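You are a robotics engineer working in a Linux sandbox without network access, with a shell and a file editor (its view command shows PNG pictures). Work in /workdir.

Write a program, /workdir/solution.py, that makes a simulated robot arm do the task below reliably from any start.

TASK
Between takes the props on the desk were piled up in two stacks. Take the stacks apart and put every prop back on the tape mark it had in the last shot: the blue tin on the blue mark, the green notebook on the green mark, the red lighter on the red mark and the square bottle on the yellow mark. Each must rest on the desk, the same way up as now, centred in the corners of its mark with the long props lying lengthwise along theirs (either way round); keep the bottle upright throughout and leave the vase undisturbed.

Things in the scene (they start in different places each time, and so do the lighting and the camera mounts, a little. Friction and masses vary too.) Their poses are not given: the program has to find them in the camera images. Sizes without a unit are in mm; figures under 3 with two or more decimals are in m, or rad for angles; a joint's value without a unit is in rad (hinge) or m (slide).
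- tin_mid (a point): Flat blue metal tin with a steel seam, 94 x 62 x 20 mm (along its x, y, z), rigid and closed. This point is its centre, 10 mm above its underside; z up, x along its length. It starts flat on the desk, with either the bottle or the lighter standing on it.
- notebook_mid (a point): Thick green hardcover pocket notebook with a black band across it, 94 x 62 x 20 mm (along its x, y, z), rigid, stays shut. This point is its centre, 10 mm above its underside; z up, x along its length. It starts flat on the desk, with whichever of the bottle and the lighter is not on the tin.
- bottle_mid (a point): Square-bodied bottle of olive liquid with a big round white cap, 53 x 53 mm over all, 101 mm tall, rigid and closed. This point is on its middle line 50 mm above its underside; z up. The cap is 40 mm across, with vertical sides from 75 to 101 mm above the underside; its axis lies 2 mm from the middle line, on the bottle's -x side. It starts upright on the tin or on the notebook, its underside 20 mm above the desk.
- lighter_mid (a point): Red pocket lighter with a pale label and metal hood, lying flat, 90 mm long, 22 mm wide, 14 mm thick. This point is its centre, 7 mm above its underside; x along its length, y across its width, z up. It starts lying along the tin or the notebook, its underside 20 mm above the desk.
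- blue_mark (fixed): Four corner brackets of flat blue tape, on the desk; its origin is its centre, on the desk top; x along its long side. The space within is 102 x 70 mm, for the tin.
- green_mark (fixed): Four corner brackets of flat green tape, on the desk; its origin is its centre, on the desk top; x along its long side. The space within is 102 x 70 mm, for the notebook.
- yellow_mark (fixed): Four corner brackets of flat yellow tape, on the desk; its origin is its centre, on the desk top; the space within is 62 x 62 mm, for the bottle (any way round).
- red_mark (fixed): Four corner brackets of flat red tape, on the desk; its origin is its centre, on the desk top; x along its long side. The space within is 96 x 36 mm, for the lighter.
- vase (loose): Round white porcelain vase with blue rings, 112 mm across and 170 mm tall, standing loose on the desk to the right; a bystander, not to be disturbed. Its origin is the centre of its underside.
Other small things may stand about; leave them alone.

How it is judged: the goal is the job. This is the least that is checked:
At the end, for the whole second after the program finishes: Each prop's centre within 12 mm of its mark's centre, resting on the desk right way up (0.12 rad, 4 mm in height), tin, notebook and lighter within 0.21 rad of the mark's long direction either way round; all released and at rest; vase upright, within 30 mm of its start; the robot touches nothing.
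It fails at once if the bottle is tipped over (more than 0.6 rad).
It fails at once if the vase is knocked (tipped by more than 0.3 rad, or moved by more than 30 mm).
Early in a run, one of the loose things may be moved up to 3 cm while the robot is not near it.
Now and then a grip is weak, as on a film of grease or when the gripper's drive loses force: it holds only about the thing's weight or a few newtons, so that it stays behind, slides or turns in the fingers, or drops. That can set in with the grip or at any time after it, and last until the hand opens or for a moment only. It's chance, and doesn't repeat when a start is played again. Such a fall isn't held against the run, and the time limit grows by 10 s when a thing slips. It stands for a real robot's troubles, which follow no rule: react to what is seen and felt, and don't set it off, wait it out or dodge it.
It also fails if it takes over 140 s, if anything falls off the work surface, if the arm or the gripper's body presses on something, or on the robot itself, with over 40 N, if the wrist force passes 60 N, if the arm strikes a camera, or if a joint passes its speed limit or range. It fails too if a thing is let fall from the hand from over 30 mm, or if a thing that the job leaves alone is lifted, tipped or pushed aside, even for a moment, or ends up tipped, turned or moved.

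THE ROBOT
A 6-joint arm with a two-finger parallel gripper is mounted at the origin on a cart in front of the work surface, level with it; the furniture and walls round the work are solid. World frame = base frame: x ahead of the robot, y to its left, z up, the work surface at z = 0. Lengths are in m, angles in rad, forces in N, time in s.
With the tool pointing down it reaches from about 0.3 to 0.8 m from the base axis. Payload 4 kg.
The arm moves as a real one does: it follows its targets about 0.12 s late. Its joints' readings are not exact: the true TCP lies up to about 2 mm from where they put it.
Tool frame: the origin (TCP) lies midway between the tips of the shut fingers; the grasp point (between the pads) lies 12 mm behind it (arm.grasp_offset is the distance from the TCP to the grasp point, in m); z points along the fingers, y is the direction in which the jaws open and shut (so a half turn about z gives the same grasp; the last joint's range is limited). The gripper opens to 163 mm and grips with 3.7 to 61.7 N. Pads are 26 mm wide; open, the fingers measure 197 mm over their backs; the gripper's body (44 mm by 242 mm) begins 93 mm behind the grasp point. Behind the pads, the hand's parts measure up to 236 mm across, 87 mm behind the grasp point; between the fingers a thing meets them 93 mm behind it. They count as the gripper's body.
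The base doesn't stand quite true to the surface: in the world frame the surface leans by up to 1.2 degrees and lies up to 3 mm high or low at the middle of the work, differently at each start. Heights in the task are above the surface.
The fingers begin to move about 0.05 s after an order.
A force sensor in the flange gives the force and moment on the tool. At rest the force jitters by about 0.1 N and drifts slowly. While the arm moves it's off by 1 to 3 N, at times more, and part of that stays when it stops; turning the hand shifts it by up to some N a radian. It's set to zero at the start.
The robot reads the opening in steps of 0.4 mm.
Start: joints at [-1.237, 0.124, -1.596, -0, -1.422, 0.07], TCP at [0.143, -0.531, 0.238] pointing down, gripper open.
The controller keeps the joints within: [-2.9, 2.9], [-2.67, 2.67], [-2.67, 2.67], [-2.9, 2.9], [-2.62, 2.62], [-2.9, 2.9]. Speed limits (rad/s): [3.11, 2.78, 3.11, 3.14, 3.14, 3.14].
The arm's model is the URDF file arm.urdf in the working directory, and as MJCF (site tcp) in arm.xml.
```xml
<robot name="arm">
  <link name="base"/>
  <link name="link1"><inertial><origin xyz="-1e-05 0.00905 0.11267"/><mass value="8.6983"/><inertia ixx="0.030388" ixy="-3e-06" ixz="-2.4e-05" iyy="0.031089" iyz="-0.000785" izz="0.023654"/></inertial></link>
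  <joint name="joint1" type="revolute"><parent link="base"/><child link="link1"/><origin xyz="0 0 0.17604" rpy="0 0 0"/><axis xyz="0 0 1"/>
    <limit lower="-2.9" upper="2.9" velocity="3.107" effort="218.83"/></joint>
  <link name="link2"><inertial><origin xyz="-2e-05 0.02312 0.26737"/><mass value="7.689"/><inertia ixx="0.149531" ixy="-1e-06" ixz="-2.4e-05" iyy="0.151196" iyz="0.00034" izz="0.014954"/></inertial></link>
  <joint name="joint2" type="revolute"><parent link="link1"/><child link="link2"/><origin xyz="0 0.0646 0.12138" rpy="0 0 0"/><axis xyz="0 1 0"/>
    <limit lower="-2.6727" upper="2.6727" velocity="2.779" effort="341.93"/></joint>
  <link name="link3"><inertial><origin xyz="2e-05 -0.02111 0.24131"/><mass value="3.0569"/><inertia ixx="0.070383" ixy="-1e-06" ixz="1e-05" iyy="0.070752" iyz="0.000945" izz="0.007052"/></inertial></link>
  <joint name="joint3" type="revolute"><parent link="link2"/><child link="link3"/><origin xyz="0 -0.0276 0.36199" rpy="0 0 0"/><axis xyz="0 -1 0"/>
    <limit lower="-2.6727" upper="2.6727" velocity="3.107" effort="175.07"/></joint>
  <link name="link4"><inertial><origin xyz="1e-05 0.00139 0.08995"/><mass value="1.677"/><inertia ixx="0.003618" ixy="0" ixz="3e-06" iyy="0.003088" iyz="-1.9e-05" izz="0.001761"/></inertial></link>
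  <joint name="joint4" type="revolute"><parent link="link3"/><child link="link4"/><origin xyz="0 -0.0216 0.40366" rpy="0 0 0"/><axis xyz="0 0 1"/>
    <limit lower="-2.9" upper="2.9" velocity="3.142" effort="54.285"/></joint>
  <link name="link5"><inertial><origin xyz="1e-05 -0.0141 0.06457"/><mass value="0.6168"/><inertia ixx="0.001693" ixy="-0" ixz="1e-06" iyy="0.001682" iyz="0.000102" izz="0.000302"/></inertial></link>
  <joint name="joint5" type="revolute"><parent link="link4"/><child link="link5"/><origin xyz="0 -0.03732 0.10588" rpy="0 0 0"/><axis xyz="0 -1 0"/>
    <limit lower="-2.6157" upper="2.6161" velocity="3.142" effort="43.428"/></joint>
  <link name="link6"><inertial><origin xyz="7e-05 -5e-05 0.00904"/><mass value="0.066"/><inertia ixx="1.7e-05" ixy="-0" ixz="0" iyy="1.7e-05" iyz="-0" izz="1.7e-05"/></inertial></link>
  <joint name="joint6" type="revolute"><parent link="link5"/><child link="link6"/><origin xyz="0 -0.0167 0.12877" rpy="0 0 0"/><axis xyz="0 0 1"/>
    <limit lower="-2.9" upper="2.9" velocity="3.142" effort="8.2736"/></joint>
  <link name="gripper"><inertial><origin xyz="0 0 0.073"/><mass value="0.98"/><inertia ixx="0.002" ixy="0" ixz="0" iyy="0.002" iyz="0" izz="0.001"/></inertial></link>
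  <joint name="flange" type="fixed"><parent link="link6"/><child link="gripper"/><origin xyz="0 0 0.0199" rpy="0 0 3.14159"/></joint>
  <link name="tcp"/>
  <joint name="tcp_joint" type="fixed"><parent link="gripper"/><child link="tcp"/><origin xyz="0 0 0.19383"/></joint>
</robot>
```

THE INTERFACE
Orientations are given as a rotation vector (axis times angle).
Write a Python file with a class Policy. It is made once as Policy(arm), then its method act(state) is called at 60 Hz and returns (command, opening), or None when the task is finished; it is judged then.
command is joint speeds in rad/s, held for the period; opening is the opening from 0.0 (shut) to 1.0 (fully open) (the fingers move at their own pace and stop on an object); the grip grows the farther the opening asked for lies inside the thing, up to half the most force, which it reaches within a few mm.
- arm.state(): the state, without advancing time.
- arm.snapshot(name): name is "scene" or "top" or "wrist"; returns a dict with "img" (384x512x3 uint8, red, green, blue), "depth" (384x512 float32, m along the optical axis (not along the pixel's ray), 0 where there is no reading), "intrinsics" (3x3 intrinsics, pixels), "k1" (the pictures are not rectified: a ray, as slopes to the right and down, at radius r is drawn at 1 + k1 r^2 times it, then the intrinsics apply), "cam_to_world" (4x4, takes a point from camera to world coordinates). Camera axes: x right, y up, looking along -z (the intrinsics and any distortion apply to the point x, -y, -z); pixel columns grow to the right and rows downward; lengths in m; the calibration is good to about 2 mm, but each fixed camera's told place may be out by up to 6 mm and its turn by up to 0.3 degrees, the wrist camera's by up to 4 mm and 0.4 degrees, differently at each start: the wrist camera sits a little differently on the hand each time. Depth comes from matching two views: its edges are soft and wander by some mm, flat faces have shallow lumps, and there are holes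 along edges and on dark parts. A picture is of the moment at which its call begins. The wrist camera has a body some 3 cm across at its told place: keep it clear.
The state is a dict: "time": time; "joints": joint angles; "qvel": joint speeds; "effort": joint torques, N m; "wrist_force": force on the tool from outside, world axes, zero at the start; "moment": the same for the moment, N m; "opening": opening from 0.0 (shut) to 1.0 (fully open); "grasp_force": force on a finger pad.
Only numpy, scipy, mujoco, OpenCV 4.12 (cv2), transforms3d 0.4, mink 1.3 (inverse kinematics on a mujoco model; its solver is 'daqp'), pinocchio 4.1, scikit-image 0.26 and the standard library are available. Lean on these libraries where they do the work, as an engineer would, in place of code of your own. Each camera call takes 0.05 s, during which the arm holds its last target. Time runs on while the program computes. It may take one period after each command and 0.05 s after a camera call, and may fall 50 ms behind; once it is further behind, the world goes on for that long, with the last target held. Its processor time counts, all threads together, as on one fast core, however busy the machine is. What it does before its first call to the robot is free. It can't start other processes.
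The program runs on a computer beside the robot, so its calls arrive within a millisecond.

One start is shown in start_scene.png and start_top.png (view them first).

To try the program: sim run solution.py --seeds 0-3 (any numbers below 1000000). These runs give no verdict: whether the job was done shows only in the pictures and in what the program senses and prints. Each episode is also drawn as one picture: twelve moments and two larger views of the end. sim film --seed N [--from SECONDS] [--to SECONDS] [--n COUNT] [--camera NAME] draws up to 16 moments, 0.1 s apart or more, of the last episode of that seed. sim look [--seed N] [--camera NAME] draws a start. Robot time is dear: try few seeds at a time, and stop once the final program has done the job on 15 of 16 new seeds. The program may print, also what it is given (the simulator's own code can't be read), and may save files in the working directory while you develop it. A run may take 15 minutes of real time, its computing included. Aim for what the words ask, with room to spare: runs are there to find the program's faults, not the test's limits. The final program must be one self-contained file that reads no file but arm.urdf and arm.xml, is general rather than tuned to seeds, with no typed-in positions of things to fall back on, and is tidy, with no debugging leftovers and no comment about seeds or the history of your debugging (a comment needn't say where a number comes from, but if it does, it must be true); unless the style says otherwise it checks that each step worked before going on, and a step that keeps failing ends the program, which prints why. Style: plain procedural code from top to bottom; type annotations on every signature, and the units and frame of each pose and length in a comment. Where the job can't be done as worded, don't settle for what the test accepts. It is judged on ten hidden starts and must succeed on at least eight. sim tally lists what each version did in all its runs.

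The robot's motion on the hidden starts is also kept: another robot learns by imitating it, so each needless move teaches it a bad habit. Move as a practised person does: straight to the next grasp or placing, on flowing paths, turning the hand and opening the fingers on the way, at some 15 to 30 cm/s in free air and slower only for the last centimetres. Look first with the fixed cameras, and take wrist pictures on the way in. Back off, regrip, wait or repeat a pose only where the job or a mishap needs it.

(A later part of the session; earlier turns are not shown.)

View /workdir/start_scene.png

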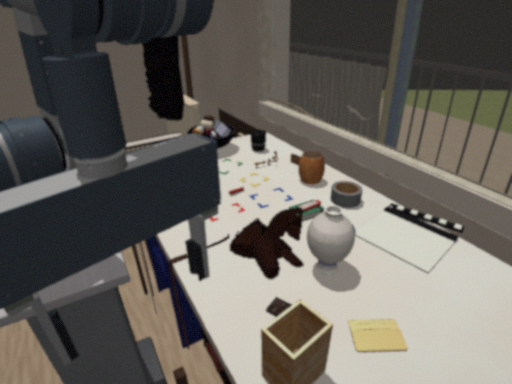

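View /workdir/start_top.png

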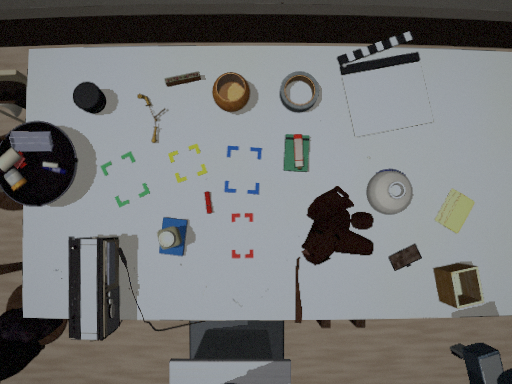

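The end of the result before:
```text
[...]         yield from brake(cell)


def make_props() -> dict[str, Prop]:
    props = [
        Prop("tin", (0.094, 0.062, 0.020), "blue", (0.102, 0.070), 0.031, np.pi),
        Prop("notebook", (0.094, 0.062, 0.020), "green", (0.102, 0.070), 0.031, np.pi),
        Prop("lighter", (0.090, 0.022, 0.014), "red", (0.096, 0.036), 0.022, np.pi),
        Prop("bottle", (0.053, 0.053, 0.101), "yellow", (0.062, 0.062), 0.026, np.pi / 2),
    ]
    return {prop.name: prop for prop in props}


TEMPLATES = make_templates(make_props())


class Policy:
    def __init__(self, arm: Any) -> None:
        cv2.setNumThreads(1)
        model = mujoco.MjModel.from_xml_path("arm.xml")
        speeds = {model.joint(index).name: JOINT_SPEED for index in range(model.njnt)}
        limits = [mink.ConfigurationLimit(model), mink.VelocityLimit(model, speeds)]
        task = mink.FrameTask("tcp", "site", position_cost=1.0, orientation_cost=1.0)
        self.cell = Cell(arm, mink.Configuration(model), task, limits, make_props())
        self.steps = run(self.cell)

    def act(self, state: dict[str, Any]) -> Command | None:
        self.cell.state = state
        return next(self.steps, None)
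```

```bash
cd /workdir; sed -n 318,700p solution.py
```

```bash
cd /workdir; sed -n 700,990p solution.py; which black ruff; awk 'length>110' solution.py | wc -l
```

```text
    (m, desk frame). It has `half` pixels of `step` m each way; columns run along x and rows along y."""
    span = np.arange(-half, half + 1, dtype=np.float32) * np.float32(step)
    x, y = np.meshgrid(span + np.float32(centre[0]), span + np.float32(centre[1]))
    pixels = project(view, cv2.merge([x, y, np.full_like(x, centre[2])]))
    colour = cv2.remap(view.image, pixels, None, cv2.INTER_LINEAR)
    height = cv2.remap(view.height, pixels, None, cv2.INTER_LINEAR, borderValue=np.nan)
    return colour / view.white.astype(np.float32), height


def tint(colour: Array, name: str) -> Array:
    """How strongly pixels show the named colour: 0 for grey, about 0.5 for tape."""
    red, green, blue = cv2.split(colour)
    if name == "yellow":
        excess = np.minimum(red, green) - blue
    else:
        channels = {"red": red, "green": green, "blue": blue}
        excess = channels.pop(name) - np.maximum(*channels.values())
    return excess / ((red + green + blue) / 3 + 0.1)


# ---------------------------------------------------------------- finding marks and props


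def make_template(inside: Callable[[Array, Array], Array]) -> Template:
    """Sample points with weights that add up to 1 on a shape and to -1 on a band round it.
    The fine ones hug its outline. `inside` takes |x| and |y| in m."""
    shape = inside(*(np.indices((80, 80)) + 0.5) * FINE).astype(np.uint8)  # one quarter of it
    i, j = (80 * qmc.Halton(2, scramble=False).random(6000)).T
    depth, gap = (
        FINE * cv2.distanceTransform(mask, cv2.DIST_L2, 5)[i.astype(int), j.astype(int)]
        for mask in (shape, 1 - shape)
    )
    template = {}
    for step, inward, outward, count in ((FINE, 0.0035, 0.0035, 80), (COARSE, 1.0, 0.0075, 28)):
        rows = []
        for sign, region in ((1, (depth > 0) & (depth < inward)), (-1, (gap > 0) & (gap < outward))):
            xy = FINE * np.c_[i, j][region][:count]
            quarter = np.c_[xy, np.full(len(xy), sign / len(xy) / 4)]
            rows += [quarter * [flip_x, flip_y, 1] for flip_x in (1, -1) for flip_y in (1, -1)]
        template[step] = np.concatenate(rows).astype(np.float32)
    return template


def make_templates(props: dict[str, Prop]) -> dict[str, Template]:
    """Templates of the props' top faces, by name, and of their marks, by colour."""
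    templates = {}
    for prop in props.values():
        a, b = np.array(prop.size[:2]) / 2
        if prop.name == "bottle":
            templates[prop.name] = make_template(lambda x, y: np.hypot(x, y) < CAP_RADIUS)
        else:
            templates[prop.name] = make_template(lambda x, y: (x < a) & (y < b))
        a, b = np.array(prop.space) / 2 + TAPE_WIDTH
        templates[prop.tape] = make_template(
            lambda x, y: (np.minimum(a - x, b - y) > 0)
            & (np.minimum(a - x, b - y) < TAPE_WIDTH)
            & (np.maximum(a - x, b - y) < prop.bracket)
        )
    return templates


def best_fit(
    view: View, template: Template, evidence: Evidence, guess: Array, radius: float, turn: float, step: float
) -> tuple[Array, float]:
    """Try a template at every `step` m within `radius` m, and within `turn` rad, of the pose
    `guess`, whose z is the height of the shape. Returns the best pose and the share of the shape
    seen there, which is 0 if the picture speaks against it."""
    points, slack = template[step], round(radius / step)
    half = slack + int(np.hypot(*template[COARSE][:, :2].T).max() / step) + 3
    votes = evidence(*patch_at(view, guess, half, step))
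    if (votes > 0).sum() * step**2 < 2e-4:
        return guess, 0.0

    def cells(xy: Array, yaw: float) -> Array:
        return (np.rint(turned(xy, yaw) / step).astype(int) + half) @ [1, len(votes)]

    yaw_step = 0.03 if step == FINE else 0.1  # rad
    turns = yaw_step * np.arange(-round(turn / yaw_step), round(turn / yaw_step) + 1)
    shifts = np.mgrid[-slack : slack + 1, -slack : slack + 1].reshape(2, -1).T
    offsets = shifts @ [1, len(votes)]
    scores = np.array([votes.take(offsets[:, None] + cells(points[:, :2], guess[3] + t)) @ points[:, 2] for t in turns])
    weights = np.exp((scores - scores.max()) / (0.03 if step == FINE else 0.001))
    weights /= weights.sum()
    pose = guess + np.r_[weights.sum(axis=0) @ shifts * step, 0, weights.sum(axis=1) @ turns]
    spread = template[COARSE]
    agreement = votes.take(offsets[weights.sum(axis=0).argmax()] + cells(spread[:, :2], pose[3])) * spread[:, 2]
    if agreement.sum() <= (0.6 if view.close_up else 0.4) * np.abs(agreement).sum():
        return pose, 0.0
    return pose, agreement[spread[:, 2] > 0].sum()


def match_shape(
    view: View, shape: str, evidence: Evidence, z: float, guess: Array, radius: float, turn: float
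) -> tuple[Array, float]:
    """Fit a shape at height z (m), within `radius` m and `turn` rad of the pose `guess`.
    Returns its pose, at the height of `guess`, and the share of it that was seen."""
    template, start = TEMPLATES[shape], np.r_[guess[:2], z, guess[3]]

    def refined(pose: Array) -> tuple[Array, float]:
        return best_fit(view, template, evidence, pose, 0.005, min(turn, 0.09), FINE)

    def searched(pose: Array) -> tuple[Array, float]:
        rough, seen = best_fit(view, template, evidence, pose, min(radius, 0.045), turn, COARSE)
        return refined(rough) if seen > 0 or rough is not pose else (pose, 0.0)

    if radius > 0.06:
        # Try the places where the evidence is thickest.
        half = round(radius / COARSE)
        window = 2 * int(np.abs(template[FINE][:, :2]).max() / COARSE) + 1
        votes = evidence(*patch_at(view, start, half, COARSE))
        density = cv2.blur((votes > 0).astype(np.float32), (window, window), borderType=cv2.BORDER_CONSTANT)
        pose, seen = start, 0.0
        for _ in range(5):
            peak = cv2.minMaxLoc(density)[3]
            cv2.circle(density, peak, round(0.05 / COARSE), 0.0, -1)
            find = searched(start + np.r_[(np.array(peak) - half) * COARSE, 0, 0])
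            pose, seen = max((pose, seen), find, key=lambda each: each[1])
            if seen > 0.7:
                break
    else:
        pose, seen = refined(start) if turn < 0.6 else (start, 0.0)
        if seen == 0 or np.abs(pose - start)[:2].max() > 0.004 or abs(pose[3] - start[3]) > 0.07:
            pose, seen = searched(start)
    return np.r_[pose[:2], guess[2], pose[3]], seen


def find_mark(view: View, prop: Prop, guess: Array, radius: float, turn: float) -> tuple[Array, float]:
    """Pose of the prop's mark and the share of it seen; `radius` in m and `turn` in rad."""

    def evidence(colour: Array, height: Array) -> Array:
        flat = height < 0.008
        strength = np.where(flat, tint(colour, prop.tape), 0)
        # Glare washes the tape out, so its edge is put at half of the strongest tint about.
        edge = np.clip(cv2.medianBlur(strength, 3).max() / 2, 0.06, 0.25)
        return np.clip(2.5 * (strength / edge - 1), -1, 1) * flat

    return match_shape(view, prop.tape, evidence, 0.0, guess, radius, turn)


def find_flat_prop(view: View, prop: Prop, guess: Array, radius: float, turn: float) -> tuple[Array, float]:
    """Pose of tin, notebook or lighter at the height of `guess`, and the share of it seen."""
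    thickness = prop.size[2]
    middle = guess[2] + thickness / 2  # m
    blur = 0.0 if view.close_up else 0.015  # m by which a height near an edge may be out

    def evidence(colour: Array, height: Array) -> Array:
        if prop.name == "lighter":
            own = np.maximum(tint(colour, "blue"), tint(colour, "green")) < 0.05
        else:
            own = tint(colour, prop.tape) > 0.05
        low = height < np.where(own, max(middle - blur, 0.006), middle + blur / 2)
        return (own & ~low & (height < middle + 0.025 + blur)) - low.astype(np.float32)

    pose, seen = match_shape(view, prop.name, evidence, middle + thickness / 4, guess, radius, turn)
    if seen > 0 and view.close_up:
        colour, height = patch_at(view, pose + [0, 0, thickness, 0], 10, COARSE)
        face = evidence(colour, height) > 0
        if face.any():
            pose[2] = max(np.median(height[face]) - thickness, 0.0)
    return pose, seen


def fit_bottle_body(view: View, cap: Array) -> Array | None:
    """Pose of the square body round the cap's axis, which stands at the pose `cap`, from the
    walls that a close-up shows; None if it shows too little of them."""
    points = view.points[::2, ::2][np.abs(view.height[::2, ::2] - cap[2] - 0.046) < 0.03] - cap[:3]
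    points = points[np.hypot(points[:, 0], points[:, 1]) < 0.042]  # m, from the axis's foot
    on_wall = points[:, 2] < SHOULDER_HEIGHT
    if on_wall.sum() < 25:
        return None
    yaws = cap[3] + np.linspace(-np.pi / 4, np.pi / 4, 45, endpoint=False)
    centres = np.mgrid[-1:2, -1:2].reshape(2, -1).T * 0.75 * CAP_OFFSET  # m, along desk x, y
    spots = ((points[:, :2] - centres[:, None]) @ [1, 1j]).astype(np.complex64)
    spots = spots * np.exp(-1j * yaws[:, None, None]).astype(np.complex64)
    x, y = (np.abs(part) - (WALL_DISTANCE - CORNER_RADIUS) for part in (spots.real, spots.imag))
    outside = np.hypot(x.clip(0), y.clip(0)) + np.maximum(x, y).clip(max=0) - CORNER_RADIUS  # m
    scores = np.exp(-((outside[..., on_wall] / 0.0017) ** 2)).sum(axis=2)
    scores -= (outside[..., ~on_wall] / 0.001).clip(0, 1).sum(axis=2)
    weights = np.exp((scores - scores.max()) / (0.04 * on_wall.sum()))
    weights /= weights.sum()
    turn = np.angle(weights.sum(axis=1) @ np.exp(4j * (yaws - cap[3]))) / 4
    return cap + np.r_[weights.sum(axis=0) @ centres, 0, turn]


def find_cap(view: View, prop: Prop, guess: Array, radius: float) -> tuple[Array, float]:
    """Pose of the foot of the cap's axis, for an upright bottle at the height of `guess` and
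    within `radius` m of it, and the share of the cap seen."""
    top = guess[2] + prop.size[2]  # m
    band = 0.012 if view.close_up else 0.018  # m

    def evidence(colour: Array, height: Array) -> Array:
        return (np.abs(height - top) < band) - (height < top - band).astype(np.float32)

    return match_shape(view, "bottle", evidence, top - 0.006, guess, radius, 0.0)


def find_bottle(view: View, prop: Prop, guess: Array, radius: float) -> tuple[Array, float]:
    """Pose of the upright bottle within `radius` m of `guess`, and the share of its cap seen.
    Notes in the prop on which side the cap sits."""
    cap, seen = find_cap(view, prop, guess, radius)
    body = fit_bottle_body(view, cap) if view.close_up and seen > 0.4 else None
    if body is None:
        return compose(cap, np.r_[-prop.handle, 0, 0]), seen
    prop.handle = relative(body, cap)[:2]
    return body, seen


def find_prop(view: View, prop: Prop, guess: Array, radius: float, turn: float) -> tuple[Array, float]:
    """Pose of a prop within `radius` m and `turn` rad of `guess`, and the share of it seen."""
    if prop.name == "bottle":
        return find_bottle(view, prop, guess, radius)
    return find_flat_prop(view, prop, guess, radius, turn)


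def box_corners(prop: Prop, margin: float) -> Array:
    """The 2x4 corners (m, desk frame) of the prop's box, grown by `margin` m."""
    signs = np.array([[1, 1], [1, -1], [-1, -1], [-1, 1]])
    xy = prop.pose[:2] + turned(signs * (np.array(prop.size[:2]) / 2 + margin), prop.pose[3])
    return np.array([np.c_[xy, np.full(4, prop.pose[2] + z)] for z in (0.0, prop.size[2] + margin)])


def update_map(cell: Cell, view: View) -> None:
    """Enter all that the view shows, other than props and robot, in the height map."""
    hidden = np.isnan(view.height).astype(np.uint8)
    if view.close_up:
        # Along the edges of things the depth is a blend of near and far.
        steps = cv2.morphologyEx(np.nan_to_num(view.height), cv2.MORPH_GRADIENT, np.ones((3, 3)))
        hidden = cv2.dilate(hidden, np.ones((3, 3))) | (steps > 0.008)
    for prop in cell.props.values():
        outline = project(view, box_corners(prop, PROP_HALO)).reshape(-1, 2).astype(np.int32)
        cv2.fillConvexPoly(hidden, cv2.convexHull(outline), 1)
    every = np.s_[::2, ::2] if view.close_up else np.s_[:, :]
    shown = hidden[every] == 0
    x, y, z = view.points[every][shown].T
    if not view.close_up:
        # Low bumps with the desk's own colour are lumps in the depth.
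        z = np.where((z < 0.009) & (view.image[..., 2][shown] > 0.75 * view.white[2]), 0, z)
    i, j = ((x - MAP_CORNER[0]) // MAP_CELL).astype(int), ((y - MAP_CORNER[1]) // MAP_CELL).astype(int)
    within = (i >= 0) & (i < MAP_SHAPE[0]) & (j >= 0) & (j < MAP_SHAPE[1])
    fresh = np.full(MAP_SHAPE, -1, np.float32)
    np.maximum.at(fresh.ravel(), (i * MAP_SHAPE[1] + j)[within], z[within])
    # Tall things may overhang the desk that is seen beside them, so they are never lowered.
    keep = (fresh == -1) | (cell.heights > np.maximum(fresh, 0.04))
    cell.heights = np.where(keep, cell.heights, fresh)
    for prop in cell.props.values():
        footprint = (box_corners(prop, PROP_HALO)[0, :, :2] - MAP_CORNER) // MAP_CELL
        cv2.fillConvexPoly(cell.heights, footprint[:, ::-1].astype(np.int32), 0.0)


def survey(cell: Cell) -> None:
    """Find the marks, the two stacks and the obstacles in a top picture."""
    view = top_view(cell)
    for prop in cell.props.values():
        prop.mark, seen = find_mark(view, prop, REACH_CENTRE, REACH_RADIUS, prop.symmetry / 2)
        if seen < 0.3:
            raise JobError(f"the {prop.tape} mark is not to be seen")
    bases = [cell.props["tin"], cell.props["notebook"]]
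    for base in bases:
        base.pose, seen = find_prop(view, base, REACH_CENTRE, REACH_RADIUS, np.pi / 2)
        if seen < 0.12:
            raise JobError(f"the {base.name} is not to be seen")
    for prop in (cell.props["bottle"], cell.props["lighter"]):
        finds = [find_prop(view, prop, b.pose + [0, 0, b.size[2], 0], 0.04, np.pi / 2) for b in bases]
        which = int(np.argmax([seen for _, seen in finds]))
        prop.pose, seen = finds[which]
        bases.pop(which)
        if seen < 0.4:
            raise JobError(f"the {prop.name} is not to be seen on a stack")
    update_map(cell, view)


def learn_picture_age(cell: Cell, shift: Array | None) -> None:
    """If the marks seem to shift (m, desk xy; None if unseen) from a picture taken on the move to
    the next one at rest, the first showed an earlier moment than was thought."""
    velocity = (hand_pose(cell) - hand_pose(cell, PERIOD))[:2] / PERIOD  # m/s, desk xy
    if shift is not None and cell.picture_velocity is not None and np.linalg.norm(velocity) < 0.04:
        change = velocity - cell.picture_velocity
        cell.age_weight += change @ change
        cell.picture_age = max(cell.picture_age + shift @ change / cell.age_weight, 0.0)
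    cell.picture_velocity = None if shift is None else velocity


def align_with_marks(cell: Cell, view: View) -> None:
    """Slide the desk frame, and the view with it, so that the marks lie where the wrist camera
    sees them, then correct each mark by what is left. Marks near the hand count most."""
    sightings = []
    for prop in cell.props.values():
        distance = np.linalg.norm(prop.mark[:2] - cell.pose[:2])
        if distance < 0.25:
            pose, seen = find_mark(view, prop, prop.mark, 0.016, 0.06)
            if seen > 0.3:
                sightings.append((prop, pose - prop.mark, seen**2 / (distance**2 + 0.05**2)))
    if not sightings:
        learn_picture_age(cell, None)
        return
    _, errors, weights = zip(*sightings)
    shift = np.average(errors, axis=0, weights=weights) * [1, 1, 0, 0]
    learn_picture_age(cell, shift[:2])
    cell.desk[:3] += matrix(cell.desk)[:3, :3] @ shift[:3]
    view.camera[:3, 3] -= shift[:3]
    view.points = transformed(view.points, matrix(np.r_[-shift[:3], 0, 0, 0]))
    for prop, error, weight in sightings:
        prop.mark_weight += weight
        prop.mark = prop.mark + (error - shift) * weight / prop.mark_weight


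def note_if_moved(view: View, prop: Prop) -> None:
    """Update the prop's pose if the view shows clearly that it has been moved."""
    pose, seen = find_prop(view, prop, prop.pose, 0.045, 0.5)
    noise = 0.009 if view.close_up else 0.012  # m
    turn = 0.0 if prop.name == "bottle" else abs(wrapped(pose[3] - prop.pose[3], prop.symmetry))
    if seen > (0.65 if is_home(prop) else 0.33) and (np.linalg.norm(pose[:2] - prop.pose[:2]) > noise or turn > 0.19):
        print(f"The {prop.name} has been moved.")
        prop.pose = pose


def look_round(cell: Cell, view: View, skip: Prop) -> None:
    """Update the other props near the hand and the height map from a wrist view."""
    for prop in cell.props.values():
        if prop is not skip and np.linalg.norm(prop.pose[:2] - cell.pose[:2]) < 0.2:
            note_if_moved(view, prop)
    update_map(cell, view)


def look_for(cell: Cell, prop: Prop) -> View | None:
    """Take a wrist picture and find the prop near its last known pose. None if it is not there."""
    view = wrist_view(cell)
    align_with_marks(cell, view)
    pose, seen = find_prop(view, prop, prop.pose, 0.045, 0.5)
    if seen < 0.4:
        return None
    prop.pose = pose
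    return view


def held_face(view: View, hand: Array, prop: Prop, grip: Grip) -> tuple[float, float] | None:
    """Height (m, hand z) between the pads and pitch (rad) of the held prop's top face."""
    points = view.points[::2, ::2][np.abs(view.height[::2, ::2] - hand[2] - 0.01) < 0.035]
    points = np.c_[turned(points[:, :2] - hand[:2], -hand[3]), points[:, 2] - hand[2]]  # m, hand frame
    x, y, z = points.T
    between = (np.abs(y) < grip.width / 2 - 0.005) & (np.abs(x) < (0.014 if prop.name == "bottle" else 0.025))
    between &= z > -0.012
    if between.sum() < 30:
        return None
    plane = fit_plane(points[between], (0.03, 0.006, 0.003))
    return plane[2], np.arctan(plane[0])


def look_at_load(cell: Cell, prop: Prop, grip: Grip) -> float:
    """Take a wrist picture while carrying and correct the grip by how the prop sits in the hand.
    Returns how far (m) it hangs lower at one end for having turned between the pads."""
    view = wrist_view(cell)
    align_with_marks(cell, view)
    hand = hand_pose(cell, cell.picture_age)
    held = relative(grip.offset, np.zeros(4))  # pose of the prop in the hand frame
    face = held_face(view, hand, prop, grip)
    if face is None:
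        return 0.0
    held[2] = face[0] - prop.size[2]
    droop = abs(np.sin(face[1])) * float(load_box(prop, grip)[0, 2])
    if droop < 0.008 and prop.name == "bottle":
        cap, seen = find_cap(view, prop, compose(hand, held), 0.015)
        body = fit_bottle_body(view, compose(hand, relative(hand, cap) * [1, 0, 1, 1]))
        if seen > 0.5 and body is not None:
            held = relative(hand, body)
    elif droop < 0.008:
        pose, seen = find_flat_prop(view, prop, compose(hand, held), 0.03, 0.0)
        if seen > 0.5:
            held[0] = relative(hand, pose)[0]
    grip.offset = relative(held, np.zeros(4))
    return droop


# ---------------------------------------------------------------- planning


def obstacles(cell: Cell, poses: dict[str, Array]) -> Array:
    """Top points (m, desk xyz) of all in the height map and of the named props at these poses."""
    i, j = np.nonzero(cell.heights > 0.005)
    columns = [np.c_[MAP_CORNER + (np.c_[i, j] + 0.5) * MAP_CELL, cell.heights[i, j] + 0.003]]
    for name, pose in poses.items():
        length, width, height = cell.props[name].size
        xy = np.mgrid[-0.5:0.5:12j, -0.5:0.5:9j].reshape(2, -1).T * [length, width]
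```

```text
        xy = np.mgrid[-0.5:0.5:12j, -0.5:0.5:9j].reshape(2, -1).T * [length, width]
        columns.append(np.c_[pose[:2] + turned(xy, pose[3]), np.full(len(xy), pose[2] + height)])
    return np.concatenate(columns).astype(np.float32)


def hand_boxes(opening: float, fingers_from: float) -> Array:
    """Rows of centre x, y, half size x, y and underside z (m, hand frame) for the hand's parts.
    The fingers fill |y| from `fingers_from` to their backs at this opening (both in m)."""
    back = opening / 2 + 0.017
    centre, half = (back + fingers_from) / 2, (back - fingers_from) / 2
    return np.array(
        [
            [0.0, centre, 0.013, half, 0.0],  # fingers
            [0.0, -centre, 0.013, half, 0.0],
            [0.0, 0.0, 0.022, opening / 2 + 0.037, 0.098],  # their carriages
            [0.0, 0.0, 0.022, 0.121, 0.104],  # body
            [0.055, -0.022, 0.04, 0.022, 0.15],  # camera
        ],
        np.float32,
    )


def load_box(prop: Prop, grip: Grip) -> Array:
    """The held prop as a row like those of hand_boxes."""
    held = relative(grip.offset, np.zeros(4))
    c, s = abs(np.cos(held[3])), abs(np.sin(held[3]))
    half = np.array([[c, s], [s, c]]) @ prop.size[:2] / 2
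    return np.array([[*held[:2], *half, held[2]]], np.float32)


def side_gaps(pose: Array, boxes: Array, points: Array) -> tuple[Array, Array]:
    """For the hand at `pose`: level distance (m) from each box to each of the points near it,
    and the TCP height (m) at which that box's underside would be level with the point."""
    dx, dy = points[:, 0] - np.float32(pose[0]), points[:, 1] - np.float32(pose[1])
    near = dx * dx + dy * dy < 0.15**2
    dx, dy = dx[near], dy[near]
    c, s = np.float32(np.cos(pose[3])), np.float32(np.sin(pose[3]))
    gap_x = np.maximum(np.abs(c * dx + s * dy - boxes[:, :1]) - boxes[:, 2:3], 0)
    gap_y = np.maximum(np.abs(c * dy - s * dx - boxes[:, 1:2]) - boxes[:, 3:4], 0)
    return np.sqrt(gap_x * gap_x + gap_y * gap_y), points[near, 2] - boxes[:, 4:]


def clearance(pose: Array, boxes: Array, points: Array) -> float:
    """Least distance (m) from the boxes, with the hand at `pose`, to the obstacles."""
    gaps, levels = side_gaps(pose, boxes, points)
    return float(np.sqrt((gaps**2 + np.maximum(pose[2] - levels, 0) ** 2).min(initial=1.0)))


def crowding(pose: Array, opening: float, points: Array) -> float:
    """Cost, in m of travel, of working at `pose` this close to things; infinite if touching."""
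    room = clearance(pose, hand_boxes(opening, opening / 2 - OPEN_GAP), points)
    return 2.0 * max(1 - room / WORKING_MARGIN, 0) ** 2 if room > 0.001 else np.inf


def near_points(points: Array, pose: Array, radius: float) -> Array:
    """The points within `radius` m of the pose, along desk x and y."""
    return points[(np.abs(points[:, 0] - pose[0]) < radius) & (np.abs(points[:, 1] - pose[1]) < radius)]


def possible_grips(prop: Prop) -> list[Grip]:
    """Ways of holding a prop; each can also be taken with the hand turned half round."""
    length, width, height = prop.size
    if prop.name == "bottle":
        turns = np.arange(6) * np.pi / 6
        return [Grip(np.r_[prop.handle, height - 0.021, turn], 2 * CAP_RADIUS, 0.0) for turn in turns]
    lighter = prop.name == "lighter"
    z = 0.005 if lighter else 0.006
    grips = [Grip(np.array([x, 0, z, 0]), width, 25 * abs(x)) for x in (0, -0.01, 0.01, -0.02, 0.02)]
    return grips + [Grip(np.array([0, 0, z, np.pi / 2]), length, 0.45 if lighter else 0.12)]


def equivalent_poses(pose: Array, period: float, yaw: float) -> list[Array]:
    """The two poses that differ from `pose` by whole periods of turn and are nearest `yaw`."""
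    first = yaw + wrapped(pose[3] - yaw, period)
    return [np.r_[pose[:3], angle] for angle in (first, first - np.copysign(period, first - yaw))]


def turning_cost(start: Array, end: Array) -> float:
    """Travel (m) that turning adds to a move between two poses, and a little for ending far from
    the wrist's middle position; infinite beyond its range."""
    distance = np.linalg.norm(end[:2] - start[:2])
    twist = abs(end[3] - np.arctan2(end[1], end[0]))  # rad
    if twist > WRIST_TURN:
        return np.inf
    return np.hypot(distance, TURN_LEVER * (end[3] - start[3])) - distance + 0.03 * twist


def choose_placing(prop: Prop, grip: Grip, start: Array, points: Array) -> tuple[float, Array]:
    """Cost (m) and hand pose of the best way to hold the prop on its mark, from pose `start`."""
    marks = equivalent_poses(prop.mark, prop.symmetry, start[3] - grip.offset[3])
    poses = [compose(mark, grip.offset) for mark in marks]
    costs = [turning_cost(start, pose) + crowding(pose, grip.width + 2 * RELEASE_GAP, points) for pose in poses]
    return min(costs), poses[int(np.argmin(costs))]


def choose_grip(prop: Prop, start: Array, points: Array) -> tuple[float, Grip | None]:
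    """Cost (m) and grip of the best way to move a prop, with the hand coming from pose `start`."""
    at_prop, at_mark = near_points(points, prop.pose, 0.16), near_points(points, prop.mark, 0.16)
    best_cost, best = np.inf, None
    for grip in possible_grips(prop):
        for pose in equivalent_poses(compose(prop.pose, grip.offset), np.pi, start[3]):
            cost = grip.cost + turning_cost(start, pose)
            if cost < best_cost:
                choice = Grip(np.r_[grip.offset[:3], pose[3] - prop.pose[3]], grip.width, grip.cost)
                cost += crowding(pose, grip.width + 2 * OPEN_GAP, at_prop)
                cost += choose_placing(prop, choice, pose, at_mark)[0]
                if cost < best_cost:
                    best_cost, best = cost, choice
    return best_cost, best


def other_poses(cell: Cell, prop: Prop, placed: tuple[str, ...] = ()) -> dict[str, Array]:
    """Poses of the other props, supposing those named in `placed` to be on their marks."""
    return {n: p.mark if n in placed else p.pose for n, p in cell.props.items() if p is not prop}


def overlap(first: Prop, first_pose: Array, second: Prop, second_pose: Array) -> bool:
    """Whether the two props' footprints overlap at these poses."""
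    rectangles = [
        (tuple(1000 * pose[:2]), tuple(1000 * np.array(prop.size[:2])), np.degrees(pose[3]))
        for prop, pose in ((first, first_pose), (second, second_pose))
    ]
    return cv2.rotatedRectangleIntersection(*rectangles)[0] != cv2.INTERSECT_NONE


def is_blocked(cell: Cell, prop: Prop, others: dict[str, Array]) -> bool:
    """Whether another prop, at its pose in `others`, lies on this one or on its mark."""
    return any(
        overlap(prop, prop.mark, cell.props[name], pose)
        or (pose[2] > prop.pose[2] + 0.004 and overlap(prop, prop.pose, cell.props[name], pose))
        for name, pose in others.items()
    )


def is_home(prop: Prop) -> bool:
    return (
        np.linalg.norm(prop.pose[:2] - prop.mark[:2]) < PLACE_TOLERANCE
        and prop.pose[2] < 0.004
        and abs(wrapped(prop.pose[3] - prop.mark[3], prop.symmetry)) < YAW_TOLERANCE
    )


def choose_next(cell: Cell, names: list[str]) -> Prop:
    """The first prop in the order that has least travel and leaves the hand most room."""
    costs: dict[tuple[str, tuple[str, ...]], float] = {}  # m, by prop and props moved before it
    totals = {}
    for order in itertools.permutations(names):
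        total, position = 0.0, cell.pose[:2]
        for count, name in enumerate(order):
            prop, key = cell.props[name], (name, tuple(sorted(order[:count])))
            if key not in costs:
                others = other_poses(cell, prop, key[1])
                blocked = is_blocked(cell, prop, others)
                costs[key] = np.inf if blocked else min(choose_grip(prop, REACH_CENTRE, obstacles(cell, others))[0], 9.0)
                bottle = others.get("bottle")
                if bottle is not None:
                    # Keeping clear of the tall bottle lengthens a carry that passes it.
                    line = np.linspace(prop.pose[:2], prop.mark[:2], 10)
                    costs[key] += 2 * max(0.1 - np.linalg.norm(line - bottle[:2], axis=1).min(), 0)
            total += costs[key] + np.linalg.norm(prop.pose[:2] - position)
            position = prop.mark[:2]
            if total == np.inf:
                break
        totals[order] = total
    order = min(totals, key=totals.get)
    if totals[order] == np.inf:
        raise JobError("the props block each other's marks")
    return cell.props[order[0]]


def upper_hull(heights: Array) -> Array:
    """The taut line over evenly spaced heights (m)."""
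    hull, last = heights.copy(), 0
    while last < len(heights) - 1:
        slopes = (heights[last + 1 :] - heights[last]) / np.arange(1, len(heights) - last)
        count = int(slopes.argmax()) + 1
        hull[last : last + count + 1] = np.linspace(heights[last], heights[last + count], count + 1)
        last += count
    return hull


def travel(poses: Array) -> Array:
    """Distance (m) from the first to each of the poses along them, turning included."""
    return np.r_[0, np.cumsum(np.linalg.norm(np.diff(poses, axis=0) * [1, 1, 1, TURN_LEVER], axis=1))]


def resampled(poses: Array, along: Array, at: Array) -> Array:
    return np.column_stack([np.interp(at, along, column) for column in poses.T])


def plan_route(start: Array, goal: Array, boxes: Array, points: Array, ends: tuple[float, float]) -> Array:
    """Poses that lead straight up, over or round the obstacles, and straight down to `goal`.
    `ends` are the least TCP heights (m) at which the level part begins and ends."""
    span = goal - start
    points = near_points(points, (start + goal) / 2, np.abs(span[:2]).max() / 2 + 0.22)
    share = np.linspace(0, 1, int(travel(np.array([start, goal]))[-1] / 0.02) + 3)
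    sideways = np.array([-span[1], span[0], 0, 0]) / max(np.linalg.norm(span[:2]), 0.1)
    best_cost, best = np.inf, None
    for bow in (0.0, 0.04, -0.04, 0.08, -0.08, 0.12, -0.12):  # m
        poses = start + np.outer(share, span) + np.outer(4 * bow * share * (1 - share), sideways)
        poses[:, 2] = np.linspace(*ends, len(poses))
        if travel(np.vstack([start, poses, goal]))[-1] + 0.02 > best_cost:
            continue
        floor = poses[:, 2].copy()
        for index, pose in enumerate(poses):
            gaps, levels = side_gaps(pose, boxes, points)
            floor[index] = max(floor[index], levels[gaps < PASSING_MARGIN].max(initial=-1) + PASSING_MARGIN)
        climb = (floor - poses[:, 2]).max()
        poses[:, 2] = upper_hull(floor)
        route = np.vstack([start, poses, goal])
        cost = travel(route)[-1] + 1.5 * max(climb - 0.02, 0)
        if cost < best_cost:
            best_cost, best = cost, route
    return best


def timed_path(route: Array, rounding: float) -> Array:
    """One pose per period along the route, with its corners rounded over `rounding` m."""
    along = travel(route)
    poses = resampled(route, along, np.linspace(0, along[-1], int(along[-1] / 0.001) + 2))
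    half = min(int(rounding / 0.002), len(poses) - 1)
    padded = np.pad(poses, ((half, half), (0, 0)), mode="reflect", reflect_type="odd")
    poses = uniform_filter1d(padded, 2 * half + 1, axis=0)[half : half + len(poses)]
    along = travel(poses)
    left = along[-1] - along
    speed = np.sqrt(CREEP_SPEED**2 + 2 * ACCELERATION * np.minimum(along, left))
    speed = np.minimum(speed, np.minimum(CREEP_SPEED + left / TAPER, CRUISE_SPEED))
    times = np.r_[0, np.cumsum(2 * np.diff(along) / (speed[1:] + speed[:-1]))]
    path = resampled(poses, times, np.arange(-2, times[-1] / PERIOD + 1) * PERIOD)
    return gaussian_filter1d(path, 1.5, axis=0, mode="nearest")


def bent(path: Array, shift: Array, height: float) -> Array:
    """The path eased over by the pose `shift` before it sinks below `height` m."""
    count = min(max(int((path[:, 2] > height).sum()), 12), len(path))
    share = np.minimum(np.arange(1, len(path) + 1) / count, 1)
    return path + np.outer(share**2 * (3 - 2 * share), shift)


def share_in_sight(pose: Array, opening: float, points: Array) -> float:
    """Share of the points (m, desk frame) that the hand at `pose`, this far open (m), does not
    hide from the wrist camera."""
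    rays = np.c_[turned(points[:, :2] - pose[:2], -pose[3]), points[:, 2] - pose[2]] - CAMERA_PLACE
    hidden = np.zeros(len(points), bool)
    for face in (-0.013, 0.013):  # m, hand x of the fingers' sides
        _, y, z = (CAMERA_PLACE + rays * ((face - CAMERA_PLACE[0]) / np.minimum(rays[:, :1], -1e-6))).T
        hidden |= (z > -0.003) & (np.abs(np.abs(y) - opening / 2 - 0.0085) < 0.012) | (z > 0.1)
    return 1 - hidden.mean()


def best_look(path: Array, prop: Prop, opening: float) -> int:
    """Index on a path to the prop at which to take its picture: as soon as the hand is near and
    hides little of it, and while there is still room to change course."""
    top = prop.pose[2] + prop.size[2]  # m
    xy = np.mgrid[-0.5:0.5:5j, -0.5:0.5:5j].reshape(2, -1).T * prop.size[:2]
    face = np.c_[prop.pose[:2] + turned(xy, prop.pose[3]), np.full(len(xy), top - 0.005)]
    high = path[:, 2] >= min(top + 0.04, path[:, 2].max())
    last = int(np.flatnonzero(high)[-1])
    near = np.linalg.norm(path[:, :2] - path[-1, :2], axis=1) < 0.05
    indices = range(min(int((near & high).argmax()), last), last + 1, 2)
    shares = [min(share_in_sight(path[max(i - LAG, 0)], opening, face), 0.8) for i in indices]
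    return indices[int(np.argmax(shares))]


# ---------------------------------------------------------------- moving


def step_to(cell: Cell, pose: Array, halting: bool = False) -> Steps[None]:
    """Send the hand's target to `pose` in one period. While the arm is slow, a trim works off
    what its joints lag through friction; `halting` drops the trim."""
    cell.velocity, cell.pose = (pose - cell.pose) / PERIOD, pose.copy()
    cell.eased_desk[0] += 0.2 * (cell.desk - cell.eased_desk[0])
    cell.eased_desk[1] += 0.2 * (cell.eased_desk[0] - cell.eased_desk[1])
    tool = np.eye(4)  # tool to desk
    tool[:3, :3] = Rotation.from_euler("xz", [np.pi, pose[3]]).as_matrix()
    tool[:3, 3] = pose[:3]
    cell.task.set_target(mink.SE3.from_matrix(matrix(cell.eased_desk[1]) @ tool))
    speeds = mink.solve_ik(cell.joints, [cell.task], PERIOD, "daqp", 1e-6, limits=cell.limits)
    cell.joints.integrate_inplace(speeds, PERIOD)
    if halting:
        trim_speeds = -0.4 * cell.trim / PERIOD
        cell.targets = [cell.joints.q] * 2 * LAG
    elif np.abs(cell.targets[-1] - cell.targets[-2 * LAG]).max() < 0.025:
        error = np.mean(cell.targets[-LAG - 3 : -LAG + 2], axis=0) - cell.state["joints"]
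        trim_speeds = 4 * np.clip(error, -0.004, 0.004) - 0.5 * cell.trim
    else:
        trim_speeds = -4 * cell.trim
    cell.trim = cell.trim + trim_speeds * PERIOD
    cell.targets.append(cell.joints.q)
    yield speeds + trim_speeds, float(np.clip(cell.opening / FULL_OPENING, 0, 1))
    cell.forces.append(cell.state["wrist_force"])
5
which: no black in (/usr/local/sbin:/usr/local/bin:/usr/sbin:/usr/bin:/sbin:/bin)
which: no ruff in (/usr/local/sbin:/usr/local/bin:/usr/sbin:/usr/bin:/sbin:/bin)
```

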